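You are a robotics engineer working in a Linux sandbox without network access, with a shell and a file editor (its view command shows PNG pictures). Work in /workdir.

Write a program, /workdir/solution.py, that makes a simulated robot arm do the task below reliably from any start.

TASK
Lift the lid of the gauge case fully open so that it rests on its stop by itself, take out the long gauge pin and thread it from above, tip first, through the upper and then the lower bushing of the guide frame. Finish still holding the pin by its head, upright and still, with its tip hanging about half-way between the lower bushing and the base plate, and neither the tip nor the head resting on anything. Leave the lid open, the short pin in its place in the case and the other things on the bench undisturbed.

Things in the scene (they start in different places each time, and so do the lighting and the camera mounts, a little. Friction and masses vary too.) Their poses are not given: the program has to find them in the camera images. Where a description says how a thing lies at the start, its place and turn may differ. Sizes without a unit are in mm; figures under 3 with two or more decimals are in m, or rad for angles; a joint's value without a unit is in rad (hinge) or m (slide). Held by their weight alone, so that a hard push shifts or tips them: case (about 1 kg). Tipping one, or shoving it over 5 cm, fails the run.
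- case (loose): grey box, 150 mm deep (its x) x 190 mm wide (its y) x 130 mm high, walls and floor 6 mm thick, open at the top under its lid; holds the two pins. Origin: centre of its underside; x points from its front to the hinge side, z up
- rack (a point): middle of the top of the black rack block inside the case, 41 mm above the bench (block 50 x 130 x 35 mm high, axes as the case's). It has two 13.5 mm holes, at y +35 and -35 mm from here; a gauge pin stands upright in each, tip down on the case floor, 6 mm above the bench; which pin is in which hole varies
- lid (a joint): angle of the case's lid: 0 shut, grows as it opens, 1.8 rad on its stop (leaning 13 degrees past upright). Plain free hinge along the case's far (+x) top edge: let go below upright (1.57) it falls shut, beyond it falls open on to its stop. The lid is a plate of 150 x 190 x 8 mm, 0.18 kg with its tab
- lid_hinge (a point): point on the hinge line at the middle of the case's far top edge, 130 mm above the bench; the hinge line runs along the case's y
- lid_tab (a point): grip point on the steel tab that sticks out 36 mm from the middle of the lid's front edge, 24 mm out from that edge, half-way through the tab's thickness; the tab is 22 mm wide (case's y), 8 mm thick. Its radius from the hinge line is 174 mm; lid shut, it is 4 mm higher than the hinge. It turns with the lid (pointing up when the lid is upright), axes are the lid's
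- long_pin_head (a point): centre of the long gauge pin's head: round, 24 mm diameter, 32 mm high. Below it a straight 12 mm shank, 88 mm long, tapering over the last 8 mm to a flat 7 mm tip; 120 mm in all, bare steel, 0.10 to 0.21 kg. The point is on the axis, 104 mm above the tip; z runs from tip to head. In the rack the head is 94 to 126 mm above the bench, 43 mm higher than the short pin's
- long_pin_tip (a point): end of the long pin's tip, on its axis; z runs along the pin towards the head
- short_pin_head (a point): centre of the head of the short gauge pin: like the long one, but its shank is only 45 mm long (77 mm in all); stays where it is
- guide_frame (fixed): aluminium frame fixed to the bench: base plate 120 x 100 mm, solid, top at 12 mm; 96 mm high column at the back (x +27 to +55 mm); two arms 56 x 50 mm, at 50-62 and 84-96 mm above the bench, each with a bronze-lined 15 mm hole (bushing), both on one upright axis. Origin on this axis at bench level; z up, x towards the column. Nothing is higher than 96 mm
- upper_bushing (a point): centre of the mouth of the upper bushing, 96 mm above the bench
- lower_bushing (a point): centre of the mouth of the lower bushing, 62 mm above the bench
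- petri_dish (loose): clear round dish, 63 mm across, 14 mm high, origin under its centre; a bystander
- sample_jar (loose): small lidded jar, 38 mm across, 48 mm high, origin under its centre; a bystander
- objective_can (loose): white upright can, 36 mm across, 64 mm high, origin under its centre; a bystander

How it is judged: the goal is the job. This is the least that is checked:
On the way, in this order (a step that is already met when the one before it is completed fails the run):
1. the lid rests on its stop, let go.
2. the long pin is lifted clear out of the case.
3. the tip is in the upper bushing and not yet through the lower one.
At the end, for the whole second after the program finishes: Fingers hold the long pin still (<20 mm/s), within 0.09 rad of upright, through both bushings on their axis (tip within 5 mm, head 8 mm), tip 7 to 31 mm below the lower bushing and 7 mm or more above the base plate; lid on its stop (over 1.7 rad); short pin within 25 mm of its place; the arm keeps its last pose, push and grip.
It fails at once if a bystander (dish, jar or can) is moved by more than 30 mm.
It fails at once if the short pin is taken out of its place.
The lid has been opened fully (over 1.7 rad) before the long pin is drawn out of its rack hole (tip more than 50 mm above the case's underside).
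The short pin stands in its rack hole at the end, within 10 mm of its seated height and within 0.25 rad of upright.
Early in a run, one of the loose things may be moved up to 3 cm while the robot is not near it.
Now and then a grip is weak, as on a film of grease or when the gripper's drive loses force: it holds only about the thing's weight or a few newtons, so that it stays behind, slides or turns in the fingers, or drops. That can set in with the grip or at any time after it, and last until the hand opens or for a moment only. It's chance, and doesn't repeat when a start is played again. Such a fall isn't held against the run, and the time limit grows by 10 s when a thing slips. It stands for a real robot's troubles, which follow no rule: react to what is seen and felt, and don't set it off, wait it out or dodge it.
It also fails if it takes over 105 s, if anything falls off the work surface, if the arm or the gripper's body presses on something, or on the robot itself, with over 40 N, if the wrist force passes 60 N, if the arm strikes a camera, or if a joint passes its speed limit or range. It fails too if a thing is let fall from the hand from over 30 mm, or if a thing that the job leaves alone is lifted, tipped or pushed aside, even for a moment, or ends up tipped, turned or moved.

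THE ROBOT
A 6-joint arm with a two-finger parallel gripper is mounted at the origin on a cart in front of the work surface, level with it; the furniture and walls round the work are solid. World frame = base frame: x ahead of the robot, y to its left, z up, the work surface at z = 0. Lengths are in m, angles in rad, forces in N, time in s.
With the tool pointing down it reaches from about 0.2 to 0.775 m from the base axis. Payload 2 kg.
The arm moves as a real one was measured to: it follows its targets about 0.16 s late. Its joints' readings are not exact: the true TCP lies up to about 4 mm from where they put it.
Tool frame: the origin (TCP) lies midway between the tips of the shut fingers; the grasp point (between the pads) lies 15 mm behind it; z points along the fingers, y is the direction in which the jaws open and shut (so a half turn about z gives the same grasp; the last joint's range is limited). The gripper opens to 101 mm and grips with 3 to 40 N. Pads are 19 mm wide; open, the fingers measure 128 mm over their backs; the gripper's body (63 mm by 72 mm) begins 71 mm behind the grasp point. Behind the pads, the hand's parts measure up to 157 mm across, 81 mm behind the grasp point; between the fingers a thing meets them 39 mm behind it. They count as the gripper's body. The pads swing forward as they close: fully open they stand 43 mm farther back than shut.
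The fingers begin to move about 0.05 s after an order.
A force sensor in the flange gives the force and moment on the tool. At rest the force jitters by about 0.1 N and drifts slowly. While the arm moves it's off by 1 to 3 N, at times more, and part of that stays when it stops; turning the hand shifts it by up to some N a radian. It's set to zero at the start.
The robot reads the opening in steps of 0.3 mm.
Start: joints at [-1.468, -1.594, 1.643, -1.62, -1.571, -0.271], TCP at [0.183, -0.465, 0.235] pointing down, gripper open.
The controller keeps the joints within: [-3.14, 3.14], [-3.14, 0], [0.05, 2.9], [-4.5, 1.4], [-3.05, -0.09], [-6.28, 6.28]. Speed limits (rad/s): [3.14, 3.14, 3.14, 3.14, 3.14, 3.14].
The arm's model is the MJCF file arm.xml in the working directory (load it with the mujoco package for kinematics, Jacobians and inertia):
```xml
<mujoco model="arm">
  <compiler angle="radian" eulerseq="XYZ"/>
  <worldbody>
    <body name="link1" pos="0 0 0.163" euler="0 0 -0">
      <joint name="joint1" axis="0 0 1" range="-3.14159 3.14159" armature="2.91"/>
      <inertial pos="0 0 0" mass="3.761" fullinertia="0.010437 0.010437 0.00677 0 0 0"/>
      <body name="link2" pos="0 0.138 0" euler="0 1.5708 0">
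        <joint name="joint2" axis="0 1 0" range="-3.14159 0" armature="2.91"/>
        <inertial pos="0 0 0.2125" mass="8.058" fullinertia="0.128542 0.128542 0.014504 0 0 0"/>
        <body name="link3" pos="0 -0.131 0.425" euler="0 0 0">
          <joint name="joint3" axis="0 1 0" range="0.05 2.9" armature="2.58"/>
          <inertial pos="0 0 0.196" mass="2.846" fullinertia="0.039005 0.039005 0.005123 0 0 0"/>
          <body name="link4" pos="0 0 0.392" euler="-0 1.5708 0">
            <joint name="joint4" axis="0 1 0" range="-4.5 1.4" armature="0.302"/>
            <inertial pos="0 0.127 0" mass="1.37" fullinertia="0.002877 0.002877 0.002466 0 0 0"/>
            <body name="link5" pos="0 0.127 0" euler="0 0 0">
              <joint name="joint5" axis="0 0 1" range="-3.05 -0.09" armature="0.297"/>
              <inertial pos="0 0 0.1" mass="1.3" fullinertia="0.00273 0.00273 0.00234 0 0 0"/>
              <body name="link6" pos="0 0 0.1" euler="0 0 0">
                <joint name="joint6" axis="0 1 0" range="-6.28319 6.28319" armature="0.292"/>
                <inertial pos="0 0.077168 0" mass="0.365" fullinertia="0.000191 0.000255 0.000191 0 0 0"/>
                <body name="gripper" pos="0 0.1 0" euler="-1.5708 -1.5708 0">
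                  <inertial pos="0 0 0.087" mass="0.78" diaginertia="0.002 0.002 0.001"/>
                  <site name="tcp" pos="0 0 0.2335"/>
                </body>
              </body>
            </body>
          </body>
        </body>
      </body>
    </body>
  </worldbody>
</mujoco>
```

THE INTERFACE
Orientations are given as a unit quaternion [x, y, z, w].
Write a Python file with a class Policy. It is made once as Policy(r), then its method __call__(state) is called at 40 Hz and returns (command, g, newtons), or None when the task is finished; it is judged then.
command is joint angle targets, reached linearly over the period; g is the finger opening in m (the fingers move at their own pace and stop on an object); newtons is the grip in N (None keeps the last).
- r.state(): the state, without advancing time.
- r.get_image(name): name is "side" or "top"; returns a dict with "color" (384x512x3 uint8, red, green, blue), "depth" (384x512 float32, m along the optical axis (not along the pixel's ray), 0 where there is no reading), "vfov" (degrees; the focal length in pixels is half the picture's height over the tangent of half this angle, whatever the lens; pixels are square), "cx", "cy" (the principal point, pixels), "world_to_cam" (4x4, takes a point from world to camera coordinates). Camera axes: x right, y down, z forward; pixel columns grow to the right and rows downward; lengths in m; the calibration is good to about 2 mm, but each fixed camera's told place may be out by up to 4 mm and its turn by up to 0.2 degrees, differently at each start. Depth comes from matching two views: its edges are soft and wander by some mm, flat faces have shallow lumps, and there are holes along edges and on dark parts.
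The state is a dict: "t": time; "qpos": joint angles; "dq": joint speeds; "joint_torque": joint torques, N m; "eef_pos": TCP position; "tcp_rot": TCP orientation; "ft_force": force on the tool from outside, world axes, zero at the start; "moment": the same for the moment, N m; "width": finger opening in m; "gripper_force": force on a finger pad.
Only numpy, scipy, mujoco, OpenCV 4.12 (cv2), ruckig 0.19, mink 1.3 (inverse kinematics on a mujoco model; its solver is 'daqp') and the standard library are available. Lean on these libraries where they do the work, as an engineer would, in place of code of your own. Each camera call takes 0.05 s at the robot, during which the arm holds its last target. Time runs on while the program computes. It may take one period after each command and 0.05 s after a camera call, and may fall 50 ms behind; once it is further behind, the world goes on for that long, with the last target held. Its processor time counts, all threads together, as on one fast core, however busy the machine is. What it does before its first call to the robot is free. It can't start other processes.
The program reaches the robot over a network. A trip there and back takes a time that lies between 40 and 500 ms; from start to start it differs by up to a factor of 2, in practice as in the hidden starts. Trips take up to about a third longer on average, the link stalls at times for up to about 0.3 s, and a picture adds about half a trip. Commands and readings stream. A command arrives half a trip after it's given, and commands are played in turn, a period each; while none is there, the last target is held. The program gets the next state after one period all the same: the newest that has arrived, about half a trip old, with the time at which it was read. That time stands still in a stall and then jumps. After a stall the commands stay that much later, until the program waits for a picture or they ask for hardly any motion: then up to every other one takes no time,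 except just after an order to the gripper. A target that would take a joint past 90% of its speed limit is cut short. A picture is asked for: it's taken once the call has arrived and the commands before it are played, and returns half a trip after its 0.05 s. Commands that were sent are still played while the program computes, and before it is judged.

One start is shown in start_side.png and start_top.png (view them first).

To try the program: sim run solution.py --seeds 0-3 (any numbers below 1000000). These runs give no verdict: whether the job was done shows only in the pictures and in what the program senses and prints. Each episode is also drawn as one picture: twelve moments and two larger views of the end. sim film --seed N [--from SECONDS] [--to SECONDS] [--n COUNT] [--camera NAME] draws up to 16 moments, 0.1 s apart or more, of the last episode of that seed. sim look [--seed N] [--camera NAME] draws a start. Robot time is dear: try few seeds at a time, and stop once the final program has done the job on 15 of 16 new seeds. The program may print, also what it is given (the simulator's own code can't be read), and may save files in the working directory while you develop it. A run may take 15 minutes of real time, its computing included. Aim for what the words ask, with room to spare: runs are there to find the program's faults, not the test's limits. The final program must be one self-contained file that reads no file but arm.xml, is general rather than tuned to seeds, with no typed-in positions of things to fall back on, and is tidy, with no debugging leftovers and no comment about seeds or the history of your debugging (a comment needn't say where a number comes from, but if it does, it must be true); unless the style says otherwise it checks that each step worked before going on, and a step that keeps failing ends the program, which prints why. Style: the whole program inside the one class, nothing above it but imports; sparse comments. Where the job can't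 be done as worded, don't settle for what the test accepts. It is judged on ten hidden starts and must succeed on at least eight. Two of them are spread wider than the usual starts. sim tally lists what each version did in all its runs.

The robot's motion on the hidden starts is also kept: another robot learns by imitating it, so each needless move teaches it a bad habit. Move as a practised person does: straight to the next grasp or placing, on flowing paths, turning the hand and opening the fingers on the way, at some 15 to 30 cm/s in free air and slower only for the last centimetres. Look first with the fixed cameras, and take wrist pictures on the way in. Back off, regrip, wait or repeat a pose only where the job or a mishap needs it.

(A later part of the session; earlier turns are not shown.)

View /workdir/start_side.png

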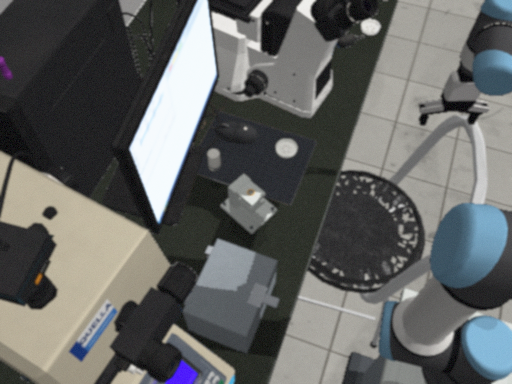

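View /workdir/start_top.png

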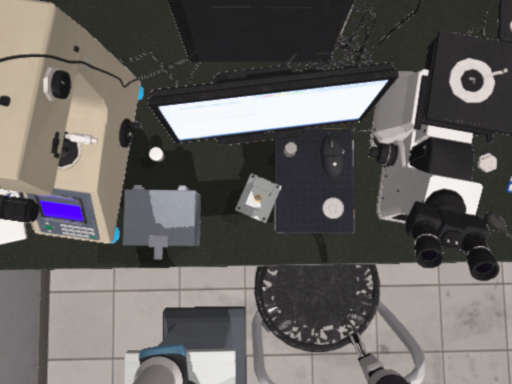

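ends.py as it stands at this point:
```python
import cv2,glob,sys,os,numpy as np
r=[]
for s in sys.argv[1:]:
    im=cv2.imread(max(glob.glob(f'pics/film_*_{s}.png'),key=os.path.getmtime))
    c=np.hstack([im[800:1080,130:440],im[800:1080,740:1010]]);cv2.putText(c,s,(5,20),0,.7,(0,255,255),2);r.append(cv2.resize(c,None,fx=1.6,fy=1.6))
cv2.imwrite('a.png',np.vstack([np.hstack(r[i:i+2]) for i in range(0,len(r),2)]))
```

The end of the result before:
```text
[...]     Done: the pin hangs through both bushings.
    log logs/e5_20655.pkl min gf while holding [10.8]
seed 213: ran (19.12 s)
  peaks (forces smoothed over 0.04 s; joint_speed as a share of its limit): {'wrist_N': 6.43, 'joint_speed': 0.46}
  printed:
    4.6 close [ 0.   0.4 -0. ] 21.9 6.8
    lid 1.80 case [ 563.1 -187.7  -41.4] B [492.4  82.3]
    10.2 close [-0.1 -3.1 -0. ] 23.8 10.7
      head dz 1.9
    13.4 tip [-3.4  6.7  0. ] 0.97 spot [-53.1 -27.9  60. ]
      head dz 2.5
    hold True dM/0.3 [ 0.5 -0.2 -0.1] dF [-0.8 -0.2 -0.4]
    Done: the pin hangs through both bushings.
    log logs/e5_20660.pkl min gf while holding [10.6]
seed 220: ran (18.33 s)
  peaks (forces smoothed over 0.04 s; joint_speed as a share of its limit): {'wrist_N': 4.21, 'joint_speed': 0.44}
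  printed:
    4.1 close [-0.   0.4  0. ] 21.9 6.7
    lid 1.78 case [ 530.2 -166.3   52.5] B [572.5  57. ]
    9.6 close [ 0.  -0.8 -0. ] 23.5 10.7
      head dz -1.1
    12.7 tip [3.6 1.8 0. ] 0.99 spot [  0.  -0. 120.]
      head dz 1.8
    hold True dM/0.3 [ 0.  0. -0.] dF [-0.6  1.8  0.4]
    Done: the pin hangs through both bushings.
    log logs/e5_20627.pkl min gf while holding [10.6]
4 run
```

```bash
cd /workdir; sed -n 1,275p solution.py; awk 'length>120' solution.py; wc -l solution.py
```

```text
import cv2
import mink
import mujoco
import numpy as np
import ruckig
from scipy.interpolate import BSpline
from scipy.optimize import minimize
from scipy.spatial import cKDTree
from scipy.spatial.transform import Rotation


class Policy:
    """Opens the gauge case and threads the long pin through the guide frame.

    A hand pose is [x, y, z, yaw, tilt] of the point between the pads; a case pose is [x, y, yaw].
    The steps are generators that yield once per control period.
    """

    DT = 0.025
    UP = np.array([0.0, 0.0, 1.0])
    RISE = np.array([0.0, 0.0, 1.0, 0.0, 0.0])
    PAD = 0.017  # pads behind the TCP when holding the tab or the head
    OPEN = 0.046
    TAB_GRIP = 5.0  # light, so that the tab pivots between the pads
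    PIN_GRIP = 12.0  # a blocked pin slides in the pads before the wrist is overloaded
    LID_TOP = 0.138
    MOUTH = 0.096
    BASE = 0.012
    RACK_FLOOR = 0.006
    PIN = 0.120
    TIP_GOAL = 0.031

    def __init__(self, r):
        cv2.setNumThreads(1)
        self.r = r
        model = mujoco.MjModel.from_xml_path("arm.xml")
        self.arm = mink.Configuration(model)
        self.task = mink.FrameTask("tcp", "site", position_cost=1.0, orientation_cost=0.3)
        self.limits = [mink.ConfigurationLimit(model)]
        self.pixels = np.mgrid[:384, :512][::-1].astype(np.float32)
        self.shift = {"top": np.zeros(3), "side": np.zeros(3)}
        self.opening, self.grip = self.OPEN, None
        self.job = None

    def __call__(self, state):
        self.state = state
        if self.job is None:
            self.arm.update(np.array(state["qpos"]))
            self.pose = self.hand()
            self.job = self.run()
        try:
            next(self.job)
        except StopIteration:
            return None
        except RuntimeError as why:
            print("Stopped:", why)
            return None
        return self.arm.q.copy(), self.opening, self.grip

    # The job

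    def run(self):
        self.survey()
        head = yield from self.open_lid()
        for _ in range(7):
            if (yield from self.take_pin(head)) and (yield from self.thread()) and (yield from self.hold()):
                print("Done: the pin hangs through both bushings.")
                return
            print("The pin has slipped; taking it again.")
            head = yield from self.find_lost_pin()
        raise RuntimeError("the pin keeps slipping from the fingers")

    def survey(self):
        top, side = self.look("top"), self.look("side")
        self.case = self.find_case(top)
        self.level(top)
        self.level(side)
        from_top = self.find_bushing(top)
        from_side, match = self.fit_bushing(side, from_top, 0.018)
        if match < 0.45:
            raise RuntimeError("the side camera does not see the upper bushing")
        self.bushing = (from_top + from_side) / 2
        self.move_camera(top, self.bushing - from_top)
        self.move_camera(side, self.bushing - from_side)
        self.backdrop = side
        p = top["cloud"][top["cloud"][:, 2] > 0.2, :2]
        self.furniture = cKDTree(p[np.hypot(*(p - self.bushing[:2]).T) < 0.2])

    def open_lid(self):
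        """Swing the lid on to its stop and return the top of the long pin's head."""
        for attempt in range(4):
            back = np.r_[self.turn(*self.tab(0)[3:])[:, 2], 0, 0]
            via = [] if attempt else [self.tab(0) + 0.11 * back]
            yield from self.follow(self.curve(*via, self.tab(0) + 0.05 * back), 0.28)
            top = self.look("top")
            self.case = self.fit_case(top, self.find_case(top))
            yield from self.follow(self.curve(self.tab(0) + 0.035 * back, self.tab(0)), 0.1)
            offset = yield from self.close(self.TAB_GRIP, 0.022)
            if offset is not None:
                self.move_world(offset)
                arc = np.array([self.tab(angle) for angle in np.linspace(0, 1.76, 100)])
                arc[:30, :3] -= np.linspace(1, 0, 30)[:, None] * offset
                yield from self.follow(arc, 0.18, lambda: self.state["width"] < 0.016)
            yield from self.release()
            views = [self.look("top"), self.look("side")]
            if self.lid_angle(views) > 1.68:
                head = self.find_racked_pin(views)
                return head if head is not None else (yield from self.find_lost_pin())
            print("The lid is not on its stop; taking the tab again.")
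        raise RuntimeError("the lid does not stay open")

    def take_pin(self, head):
        """Grip the standing pin whose head's top is at head."""
        self.in_frame = np.linalg.norm((head - self.bushing)[:2]) < 0.02
        self.hang = self.PIN - (0.010 if self.in_frame else 0.016)  # tip below the pads
        yaw, tilt = self.carry_turn()
        grasp = np.r_[head - (self.PIN - self.hang) * self.UP, yaw if self.in_frame else self.case[2], tilt]
        height = self.pose[2] - grasp[2]
        via = [grasp + share * height * self.RISE for share in (0.9, 0.3)] if height > 0.03 else []
        yield from self.follow(self.curve(*via, grasp), lambda pose: np.interp(
            pose[2] - grasp[2], [0.03, 0.1], [0.07, 0.25]))
        self.unloaded, self.slid = self.state, False
        for _ in range(3):
            if (yield from self.close(self.PIN_GRIP, 0.0235)) is None:
                return False
            yield from self.pause(0.05)
            if not self.weak():
                return True
            print("The grip is weak; taking hold again.")
            yield from self.release()
            yield from self.pause(0.3)
        raise RuntimeError("the gripper does not reach its force")

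    def thread(self):
        """Carry the pin to the frame and lower it through the bushings. False if it is lost."""
        if self.in_frame:
            return True
        spots = self.viewing_spots()
        via = self.way_out(spots[0])
        nudges = [0, 0, 0.003, -0.003]
        while spots and nudges:
            goal = np.r_[spots[0] + self.hang * self.UP, self.carry_turn()]
            if not (yield from self.follow(self.curve(*via, goal), lambda pose: np.interp(
                    pose[2] - self.hang, [0.03, 0.09], [0.1, 0.25]), self.lost)):
                return False
            via = []
            yield from self.pause(0.2)
            side = self.look("side")
            yield
            if self.lost():
                return False
            slide = self.slide(side) or 0
            self.hang += slide
            self.slid |= slide > 0
            tip, match = self.fit_tip(side, self.pose[:3] - self.hang * self.UP)
            if match < (0.92 if len(spots) > 1 else 0.7):
                spots.pop(0)
                continue
            aim = self.bushing + nudges.pop(0) * np.cross(self.facing(side, tip)[0], self.UP)
            if (yield from self.lower(self.pose + np.r_[aim - tip, 0, 0])):
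                return True
            if self.lost():
                return False
            print("The tip met resistance; aiming again.")
            clear = np.r_[self.pose[:2], self.MOUTH + self.hang + 0.05, self.pose[3:]]
            via = [self.pose + 0.8 * (clear - self.pose), clear]
        raise RuntimeError("the tip does not enter the bushings" if spots else "the pin's tip cannot be seen")

    def lower(self, entry):
        """Go down through entry, the pose with the tip in the mouth of the upper bushing."""
        self.unloaded = self.state
        path = self.curve(entry + 0.6 * (self.pose[2] - entry[2]) * self.RISE, entry + 0.01 * self.RISE,
                          entry - (self.MOUTH - self.TIP_GOAL) * self.RISE)

        def blocked():
            inside = self.pose[2] < entry[2] - 0.016
            if inside:
                path[:] += self.give_way()
            return self.lost() or self.state["ft_force"][2] - self.unloaded["ft_force"][2] > (18 if inside else 8)

        if (yield from self.follow(path, lambda pose: np.interp(
                pose[2] - entry[2], [-0.018, -0.008, 0.007, 0.055], [0.045, 0.018, 0.018, 0.16]), blocked)):
            return True
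        if self.lost():
            # The shut fingers must not come down on the fallen pin's head.
            self.opening = self.OPEN
            self.aim(np.r_[self.pose[:2], max(self.pose[2], self.hand()[2]), self.pose[3:]])
        elif abs(self.pose[2] - entry[2]) < 0.016:
            self.hang = self.pose[2] + 0.002 - self.MOUTH
        return False

    def give_way(self):
        """One period's step away from a bushing's wall; the moment is steadier than the force reading."""
        mx, my, _ = self.state["moment"] - self.unloaded["moment"]
        push = np.array([-my, mx]) / 0.27
        size = np.linalg.norm(push)
        return np.r_[push / size * min(0.002 * size, 0.004) * self.DT, 0, 0, 0] if size > 0.7 else np.zeros(5)

    def hold(self):
        """Bring the tip to its height and check that the pin stays put in the fingers."""
        goal = np.r_[self.pose[:2], self.TIP_GOAL + self.hang, self.pose[3:]]
        if abs(goal[2] - self.pose[2]) > 0.001:
            yield from self.follow(self.curve(goal), 0.05, self.lost)
        for tick in range(40):
            step = self.give_way()
            if tick >= 12 and not step.any():
                break
            self.aim(self.pose + step)
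            yield
        slide = self.slide(self.look("side"))
        yield
        if self.lost() or slide is None:
            return False
        if slide == 0 and not self.slid and not self.weak():
            return True
        seat = min(self.BASE + self.hang + slide + 0.003 - self.pose[2], 0)
        yield from self.follow(self.curve(self.pose + seat * self.RISE), 0.04)
        return False

    def find_lost_pin(self):
        """Top of the head of the pin where it stands again, in the frame or in the rack."""
        yield from self.release()
        over_frame = np.linalg.norm(self.pose[:2] - self.bushing[:2]) < 0.012
        for height in (0.0 if over_frame else 0.24, 0.28, 0.33):
            if self.pose[2] < height:
                yield from self.follow(self.curve(self.pose + (height - self.pose[2]) * self.RISE), 0.2)
            side = self.look("side")
            head = np.r_[(self.pose if over_frame else self.bushing)[:2], self.BASE + self.PIN]
            seen = self.head_height(side, head)
            if seen is not None and abs(seen - head[2]) < 0.008:
                return head
            head = self.find_racked_pin([self.look("top"), side]) if height else None
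            if head is not None:
                return head
        raise RuntimeError("the long pin stands neither in the rack nor in the frame")

    def lost(self):
        return self.state["width"] < 0.018

    def weak(self):
        return self.state["gripper_force"] < 0.55 * self.grip

    # Places and paths

    @staticmethod
    def turn(yaw, tilt=0.0):
        return Rotation.from_euler("ZY", [yaw, -tilt]).as_matrix()

    def on_case(self, points, case=None):
        x, y, yaw = self.case if case is None else case
        return np.asarray(points) @ self.turn(yaw).T + [x, y, 0]

    def in_case(self, points):
        local = np.atleast_2d(points) - self.on_case([0, 0, 0])
        return np.einsum("ij,jk->ik", local, self.turn(self.case[2]))

    def tab(self, angle):
        c, s = np.cos(angle), np.sin(angle)
        place = self.on_case([0.075 - 0.174 * c + 0.004 * s, 0, 0.13 + 0.174 * s + 0.004 * c])
        return np.r_[place, self.case[2], 0.42]

    def carry_turn(self):
        """Yaw and tilt that show the side camera the whole pin: jaws across its view, hand leaning out of it."""
        x, y, z = self.facing(self.backdrop, self.bushing)[2]
        return np.array([np.arctan2(y, x), np.clip(0.55 - np.arccos(z), 0, 0.25)])

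    def way_out(self, spot):
        """Straight up out of the rack, then past the open lid."""
        start, end = self.in_case([self.pose[:3], spot])
        share = np.clip((0.13 - start[1] * np.sign(end[1])) / abs(end[1] - start[1]), 0.4, 0.8)
        side = start + share * (end - start)
        side = self.on_case([min(side[0], 0.0), side[1], max(end[2], 0.18) + self.hang])
        turn = self.pose[3:] + share * (self.carry_turn() - self.pose[3:])
        return [self.pose + 0.05 * self.RISE, self.pose + 0.17 * self.RISE, np.r_[side, turn]]

541 solution.py
```

```bash
cd /workdir; sim run solution.py --seeds 300-307 | grep -v -e drawn -e printed; python ends.py 300 301 302 303 304 305 306 307
```

View /workdir/a.png

```text
seed 300: ran (19.52 s)
  peaks (forces smoothed over 0.04 s; joint_speed as a share of its limit): {'wrist_N': 6.5, 'joint_speed': 0.48}
    Done: the pin hangs through both bushings.
seed 301: ran (21.29 s)
  peaks (forces smoothed over 0.04 s; joint_speed as a share of its limit): {'wrist_N': 6.08, 'joint_speed': 0.45}
    Done: the pin hangs through both bushings.
seed 302: ran (19.38 s)
  peaks (forces smoothed over 0.04 s; joint_speed as a share of its limit): {'wrist_N': 5.12, 'joint_speed': 0.59}
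    Done: the pin hangs through both bushings.
seed 303: ran (24.22 s)
  peaks (forces smoothed over 0.04 s; joint_speed as a share of its limit): {'wrist_N': 4.41, 'joint_speed': 0.55}
    The pin has slipped; taking it again.
    Done: the pin hangs through both bushings.
seed 304: ran (19.09 s)
  peaks (forces smoothed over 0.04 s; joint_speed as a share of its limit): {'wrist_N': 6.93, 'joint_speed': 0.52}
    Done: the pin hangs through both bushings.
seed 305: ran (20.02 s)
  peaks (forces smoothed over 0.04 s; joint_speed as a share of its limit): {'wrist_N': 6.34, 'joint_speed': 0.43}
    Done: the pin hangs through both bushings.
seed 306: ran (20.47 s)
  peaks (forces smoothed over 0.04 s; joint_speed as a share of its limit): {'wrist_N': 6.06, 'joint_speed': 0.53}
    Done: the pin hangs through both bushings.
seed 307: ran (19.33 s)
  peaks (forces smoothed over 0.04 s; joint_speed as a share of its limit): {'wrist_N': 5.04, 'joint_speed': 0.59}
    Done: the pin hangs through both bushings.
8 run
```

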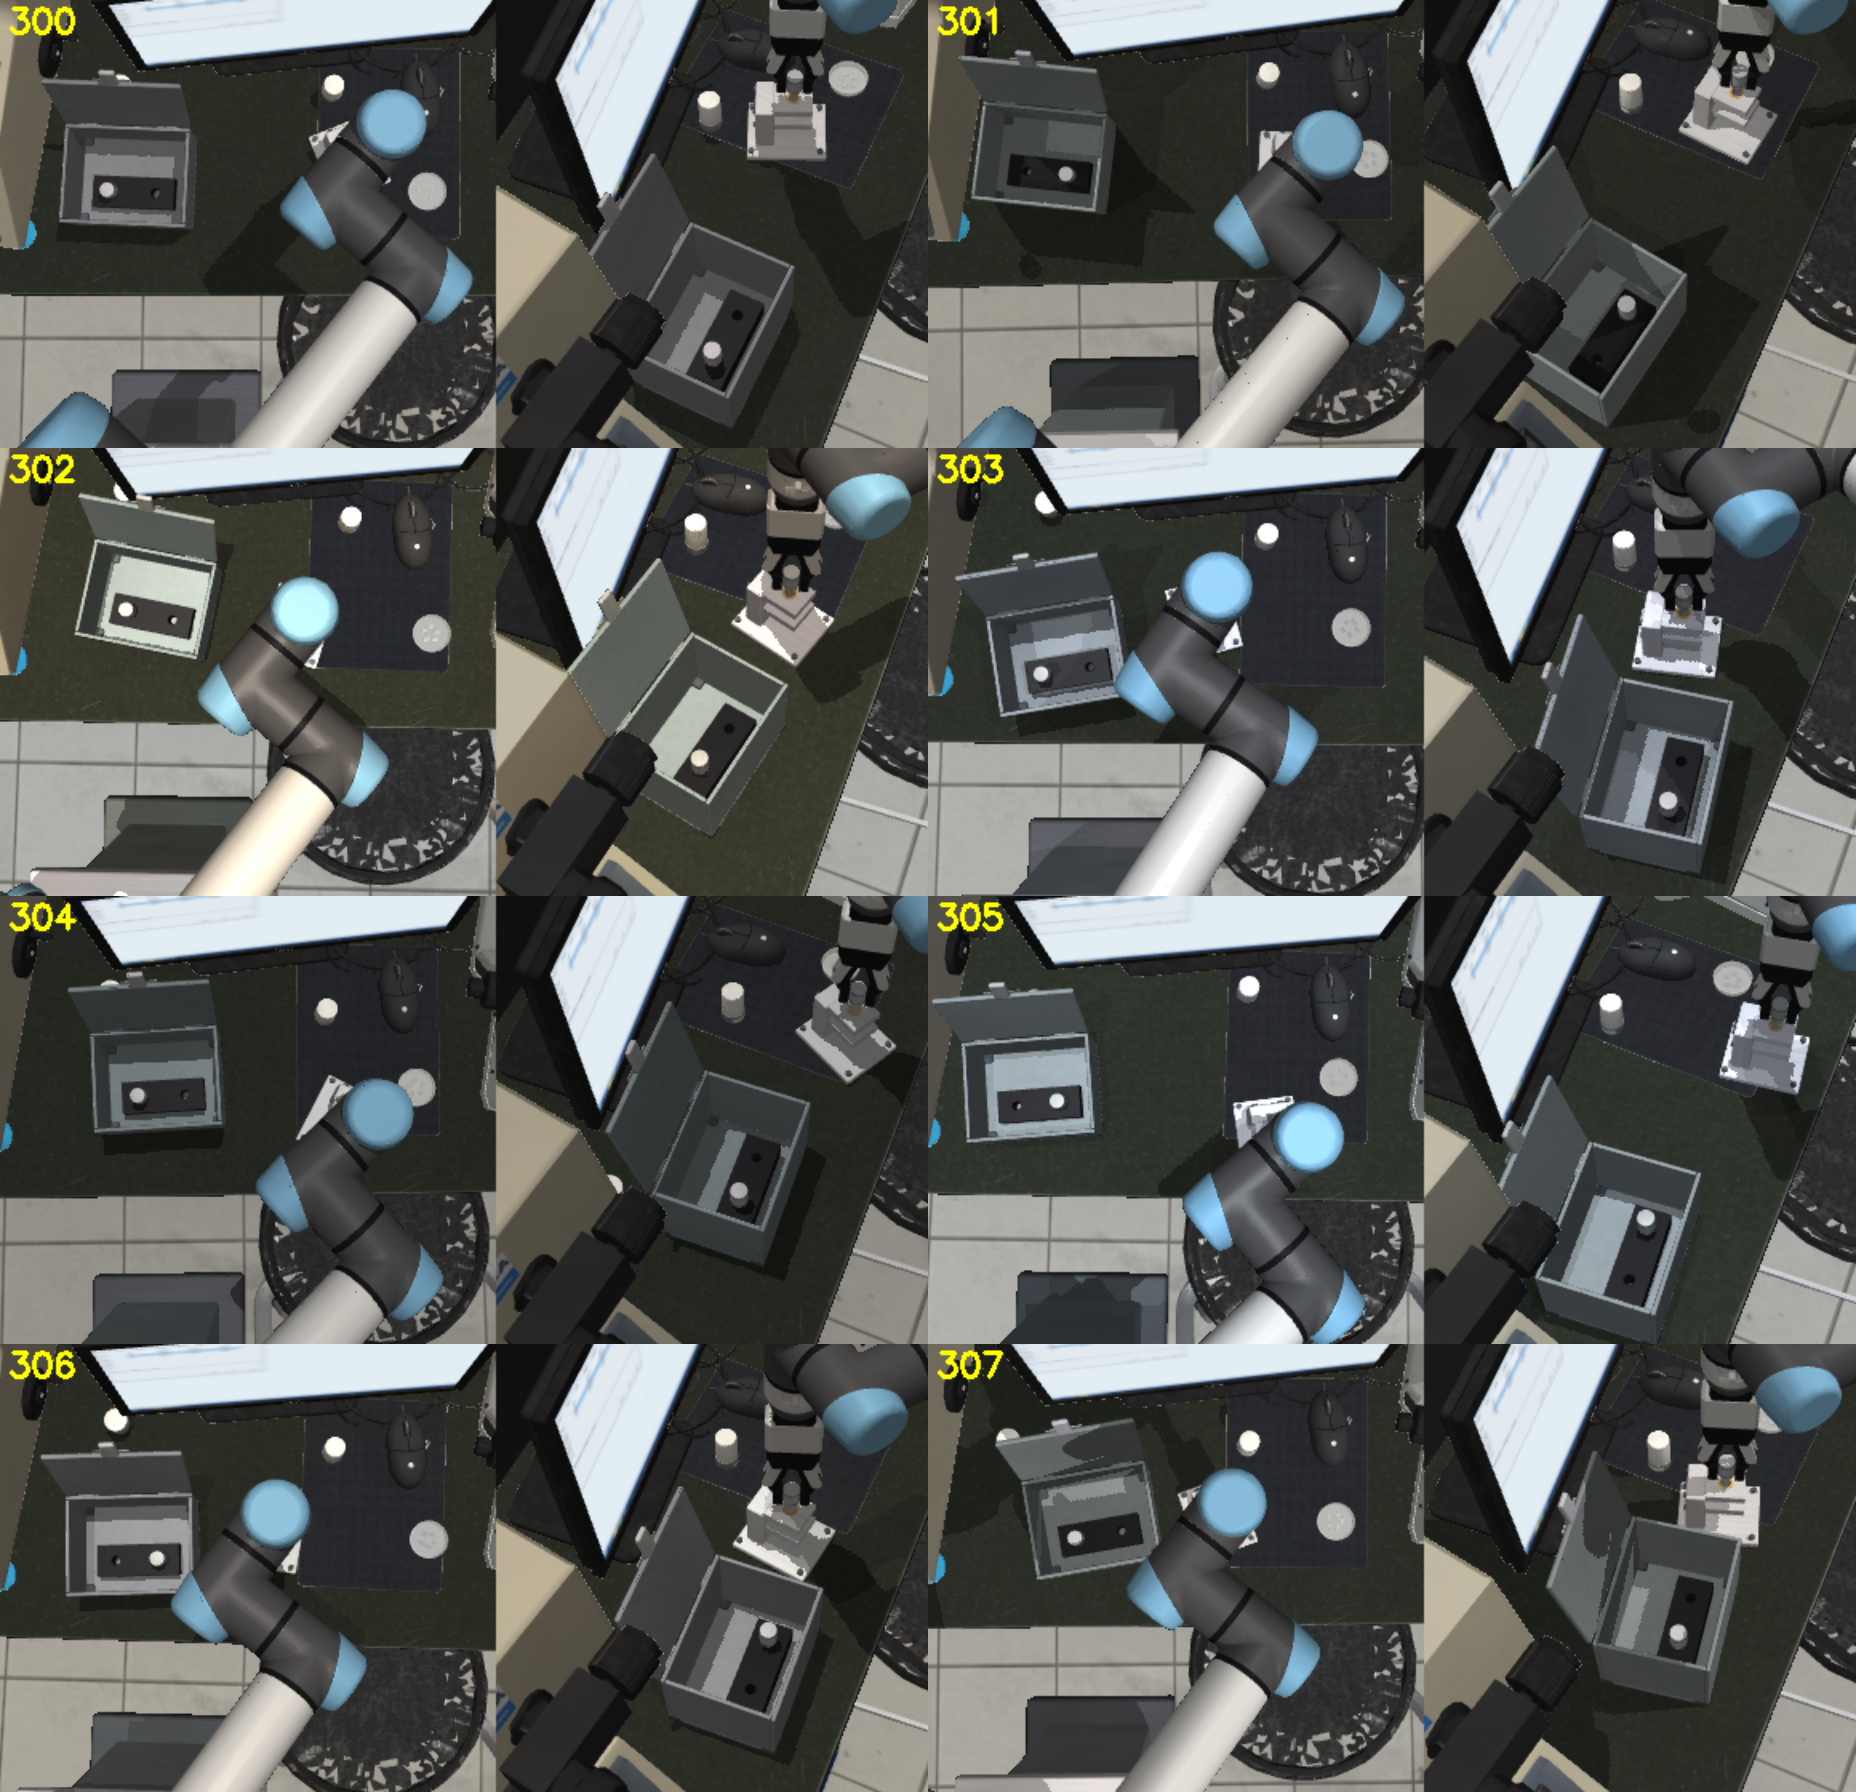

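```bash
cd /workdir; sim run solution.py --seeds 205,219,234,239,308-311 | grep -v -e drawn -e printed; python ends.py 205 219 234 239 308 309 310 311; sim tally | tail -12
```

View /workdir/a.png

```text
seed 205: ran (20.67 s)
  peaks (forces smoothed over 0.04 s; joint_speed as a share of its limit): {'wrist_N': 6.4, 'joint_speed': 0.49}
    Done: the pin hangs through both bushings.
seed 219: ran (20.18 s)
  peaks (forces smoothed over 0.04 s; joint_speed as a share of its limit): {'wrist_N': 6.0, 'joint_speed': 0.59}
    Done: the pin hangs through both bushings.
seed 234: ran (19.88 s)
  peaks (forces smoothed over 0.04 s; joint_speed as a share of its limit): {'wrist_N': 5.46, 'joint_speed': 0.58}
    Done: the pin hangs through both bushings.
seed 239: ran (20.47 s)
  peaks (forces smoothed over 0.04 s; joint_speed as a share of its limit): {'wrist_N': 4.0, 'joint_speed': 0.43}
    Done: the pin hangs through both bushings.
seed 308: ran (18.97 s)
  peaks (forces smoothed over 0.04 s; joint_speed as a share of its limit): {'wrist_N': 6.98, 'joint_speed': 0.45}
    Done: the pin hangs through both bushings.
seed 309: ran (23.36 s)
  peaks (forces smoothed over 0.04 s; joint_speed as a share of its limit): {'wrist_N': 3.59, 'joint_speed': 0.53}
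    The pin has slipped; taking it again.
    Done: the pin hangs through both bushings.
seed 310: ran (18.84 s)
  peaks (forces smoothed over 0.04 s; joint_speed as a share of its limit): {'wrist_N': 6.87, 'joint_speed': 0.46}
    Done: the pin hangs through both bushings.
seed 311: ran (20.02 s)
  peaks (forces smoothed over 0.04 s; joint_speed as a share of its limit): {'wrist_N': 4.55, 'joint_speed': 0.47}
    Done: the pin hangs through both bushings.
8 run
version 1, grab.py: 6 runs, on seeds 0-5; peak wrist force 0 N, highest fall 0 mm, largest shift of a thing to be left alone 0 mm
version 2, dev.py: 3 runs, on seeds 0-2; peak wrist force 6 N, highest fall 0 mm, largest shift of a thing to be left alone 7 mm
version 3, dev.py: 6 runs, on seeds 0-5; peak wrist force 53 N, highest fall 9 mm, largest shift of a thing to be left alone 7 mm
version 4, dev.py: 5 runs, on seeds 1-5; peak wrist force 8 N, highest fall 0 mm, largest shift of a thing to be left alone 3 mm
version 5, dev.py: 8 runs, on seeds 6-13; peak wrist force 8 N, highest fall 0 mm, largest shift of a thing to be left alone 4 mm
version 6, dev.py: 4 runs, on seeds 0-3; peak wrist force 29 N, highest fall 39 mm, largest shift of a thing to be left alone 4 mm
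version 7, solution.py: 8 runs, on seeds 100-107; peak wrist force 19 N, highest fall 0 mm, largest shift of a thing to be left alone 4 mm
version 8, dev.py: 4 runs, on seeds 103,209,213,220; peak wrist force 9 N, highest fall 0 mm, largest shift of a thing to be left alone 4 mm
version 9, solution.py as it stands: 16 runs, on seeds 205,219,234,239,300-311; peak wrist force 7 N, highest fall 0 mm, largest shift of a thing to be left alone 2 mm
```

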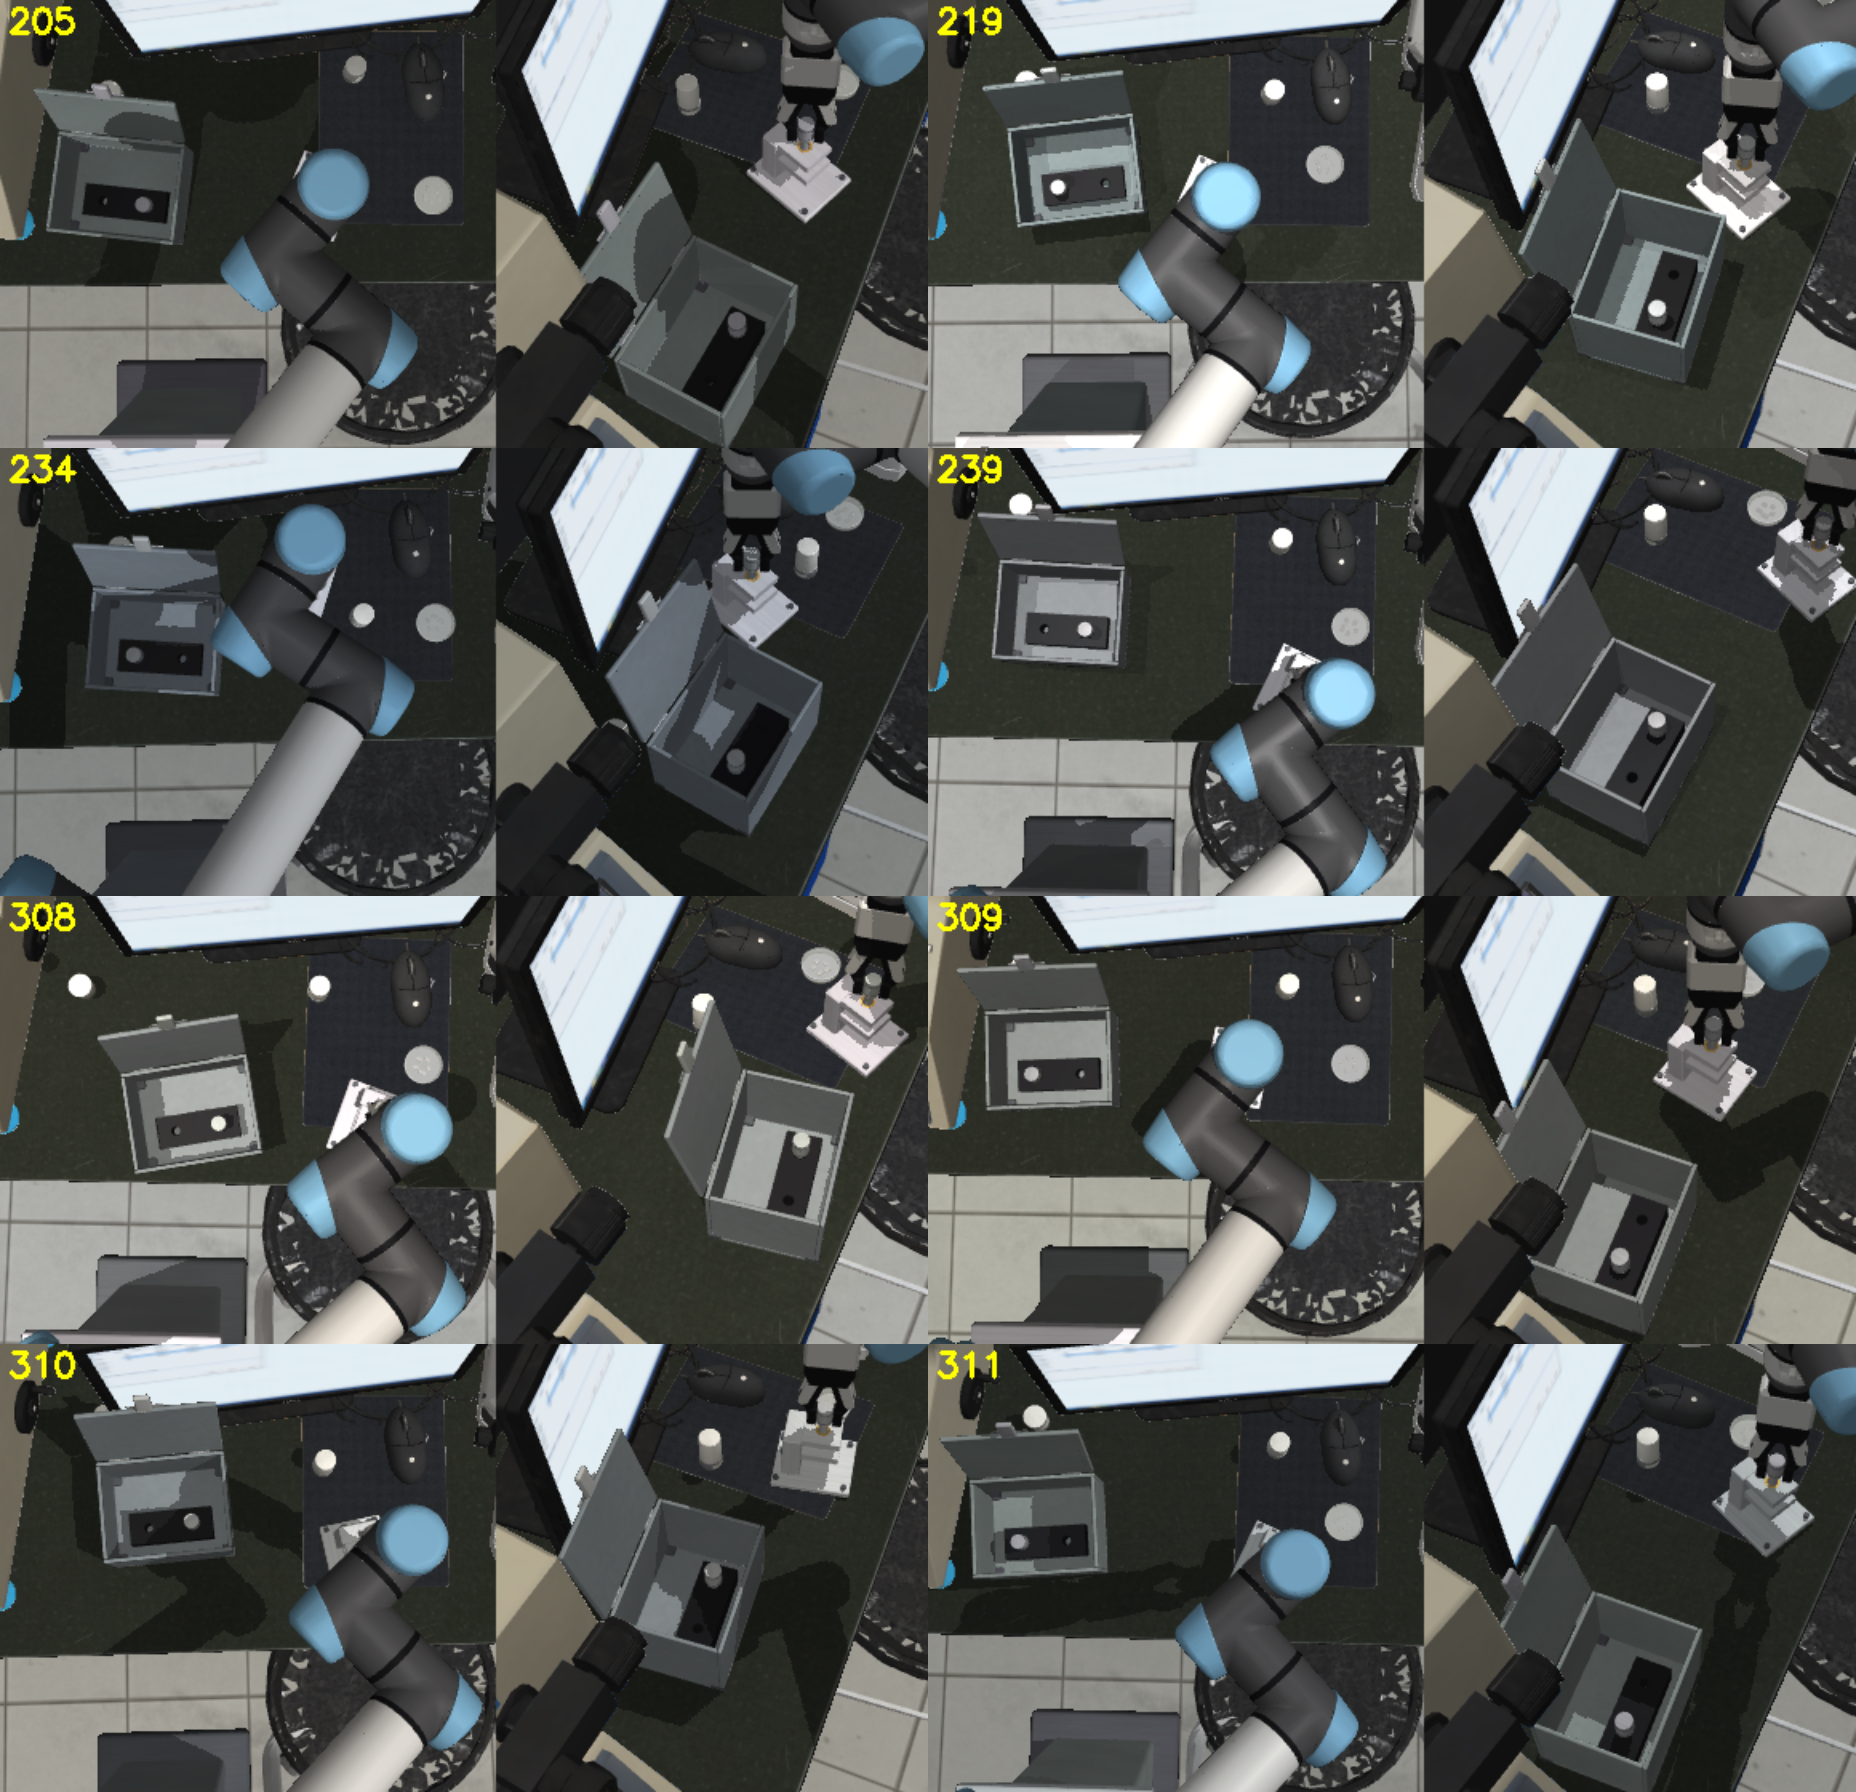

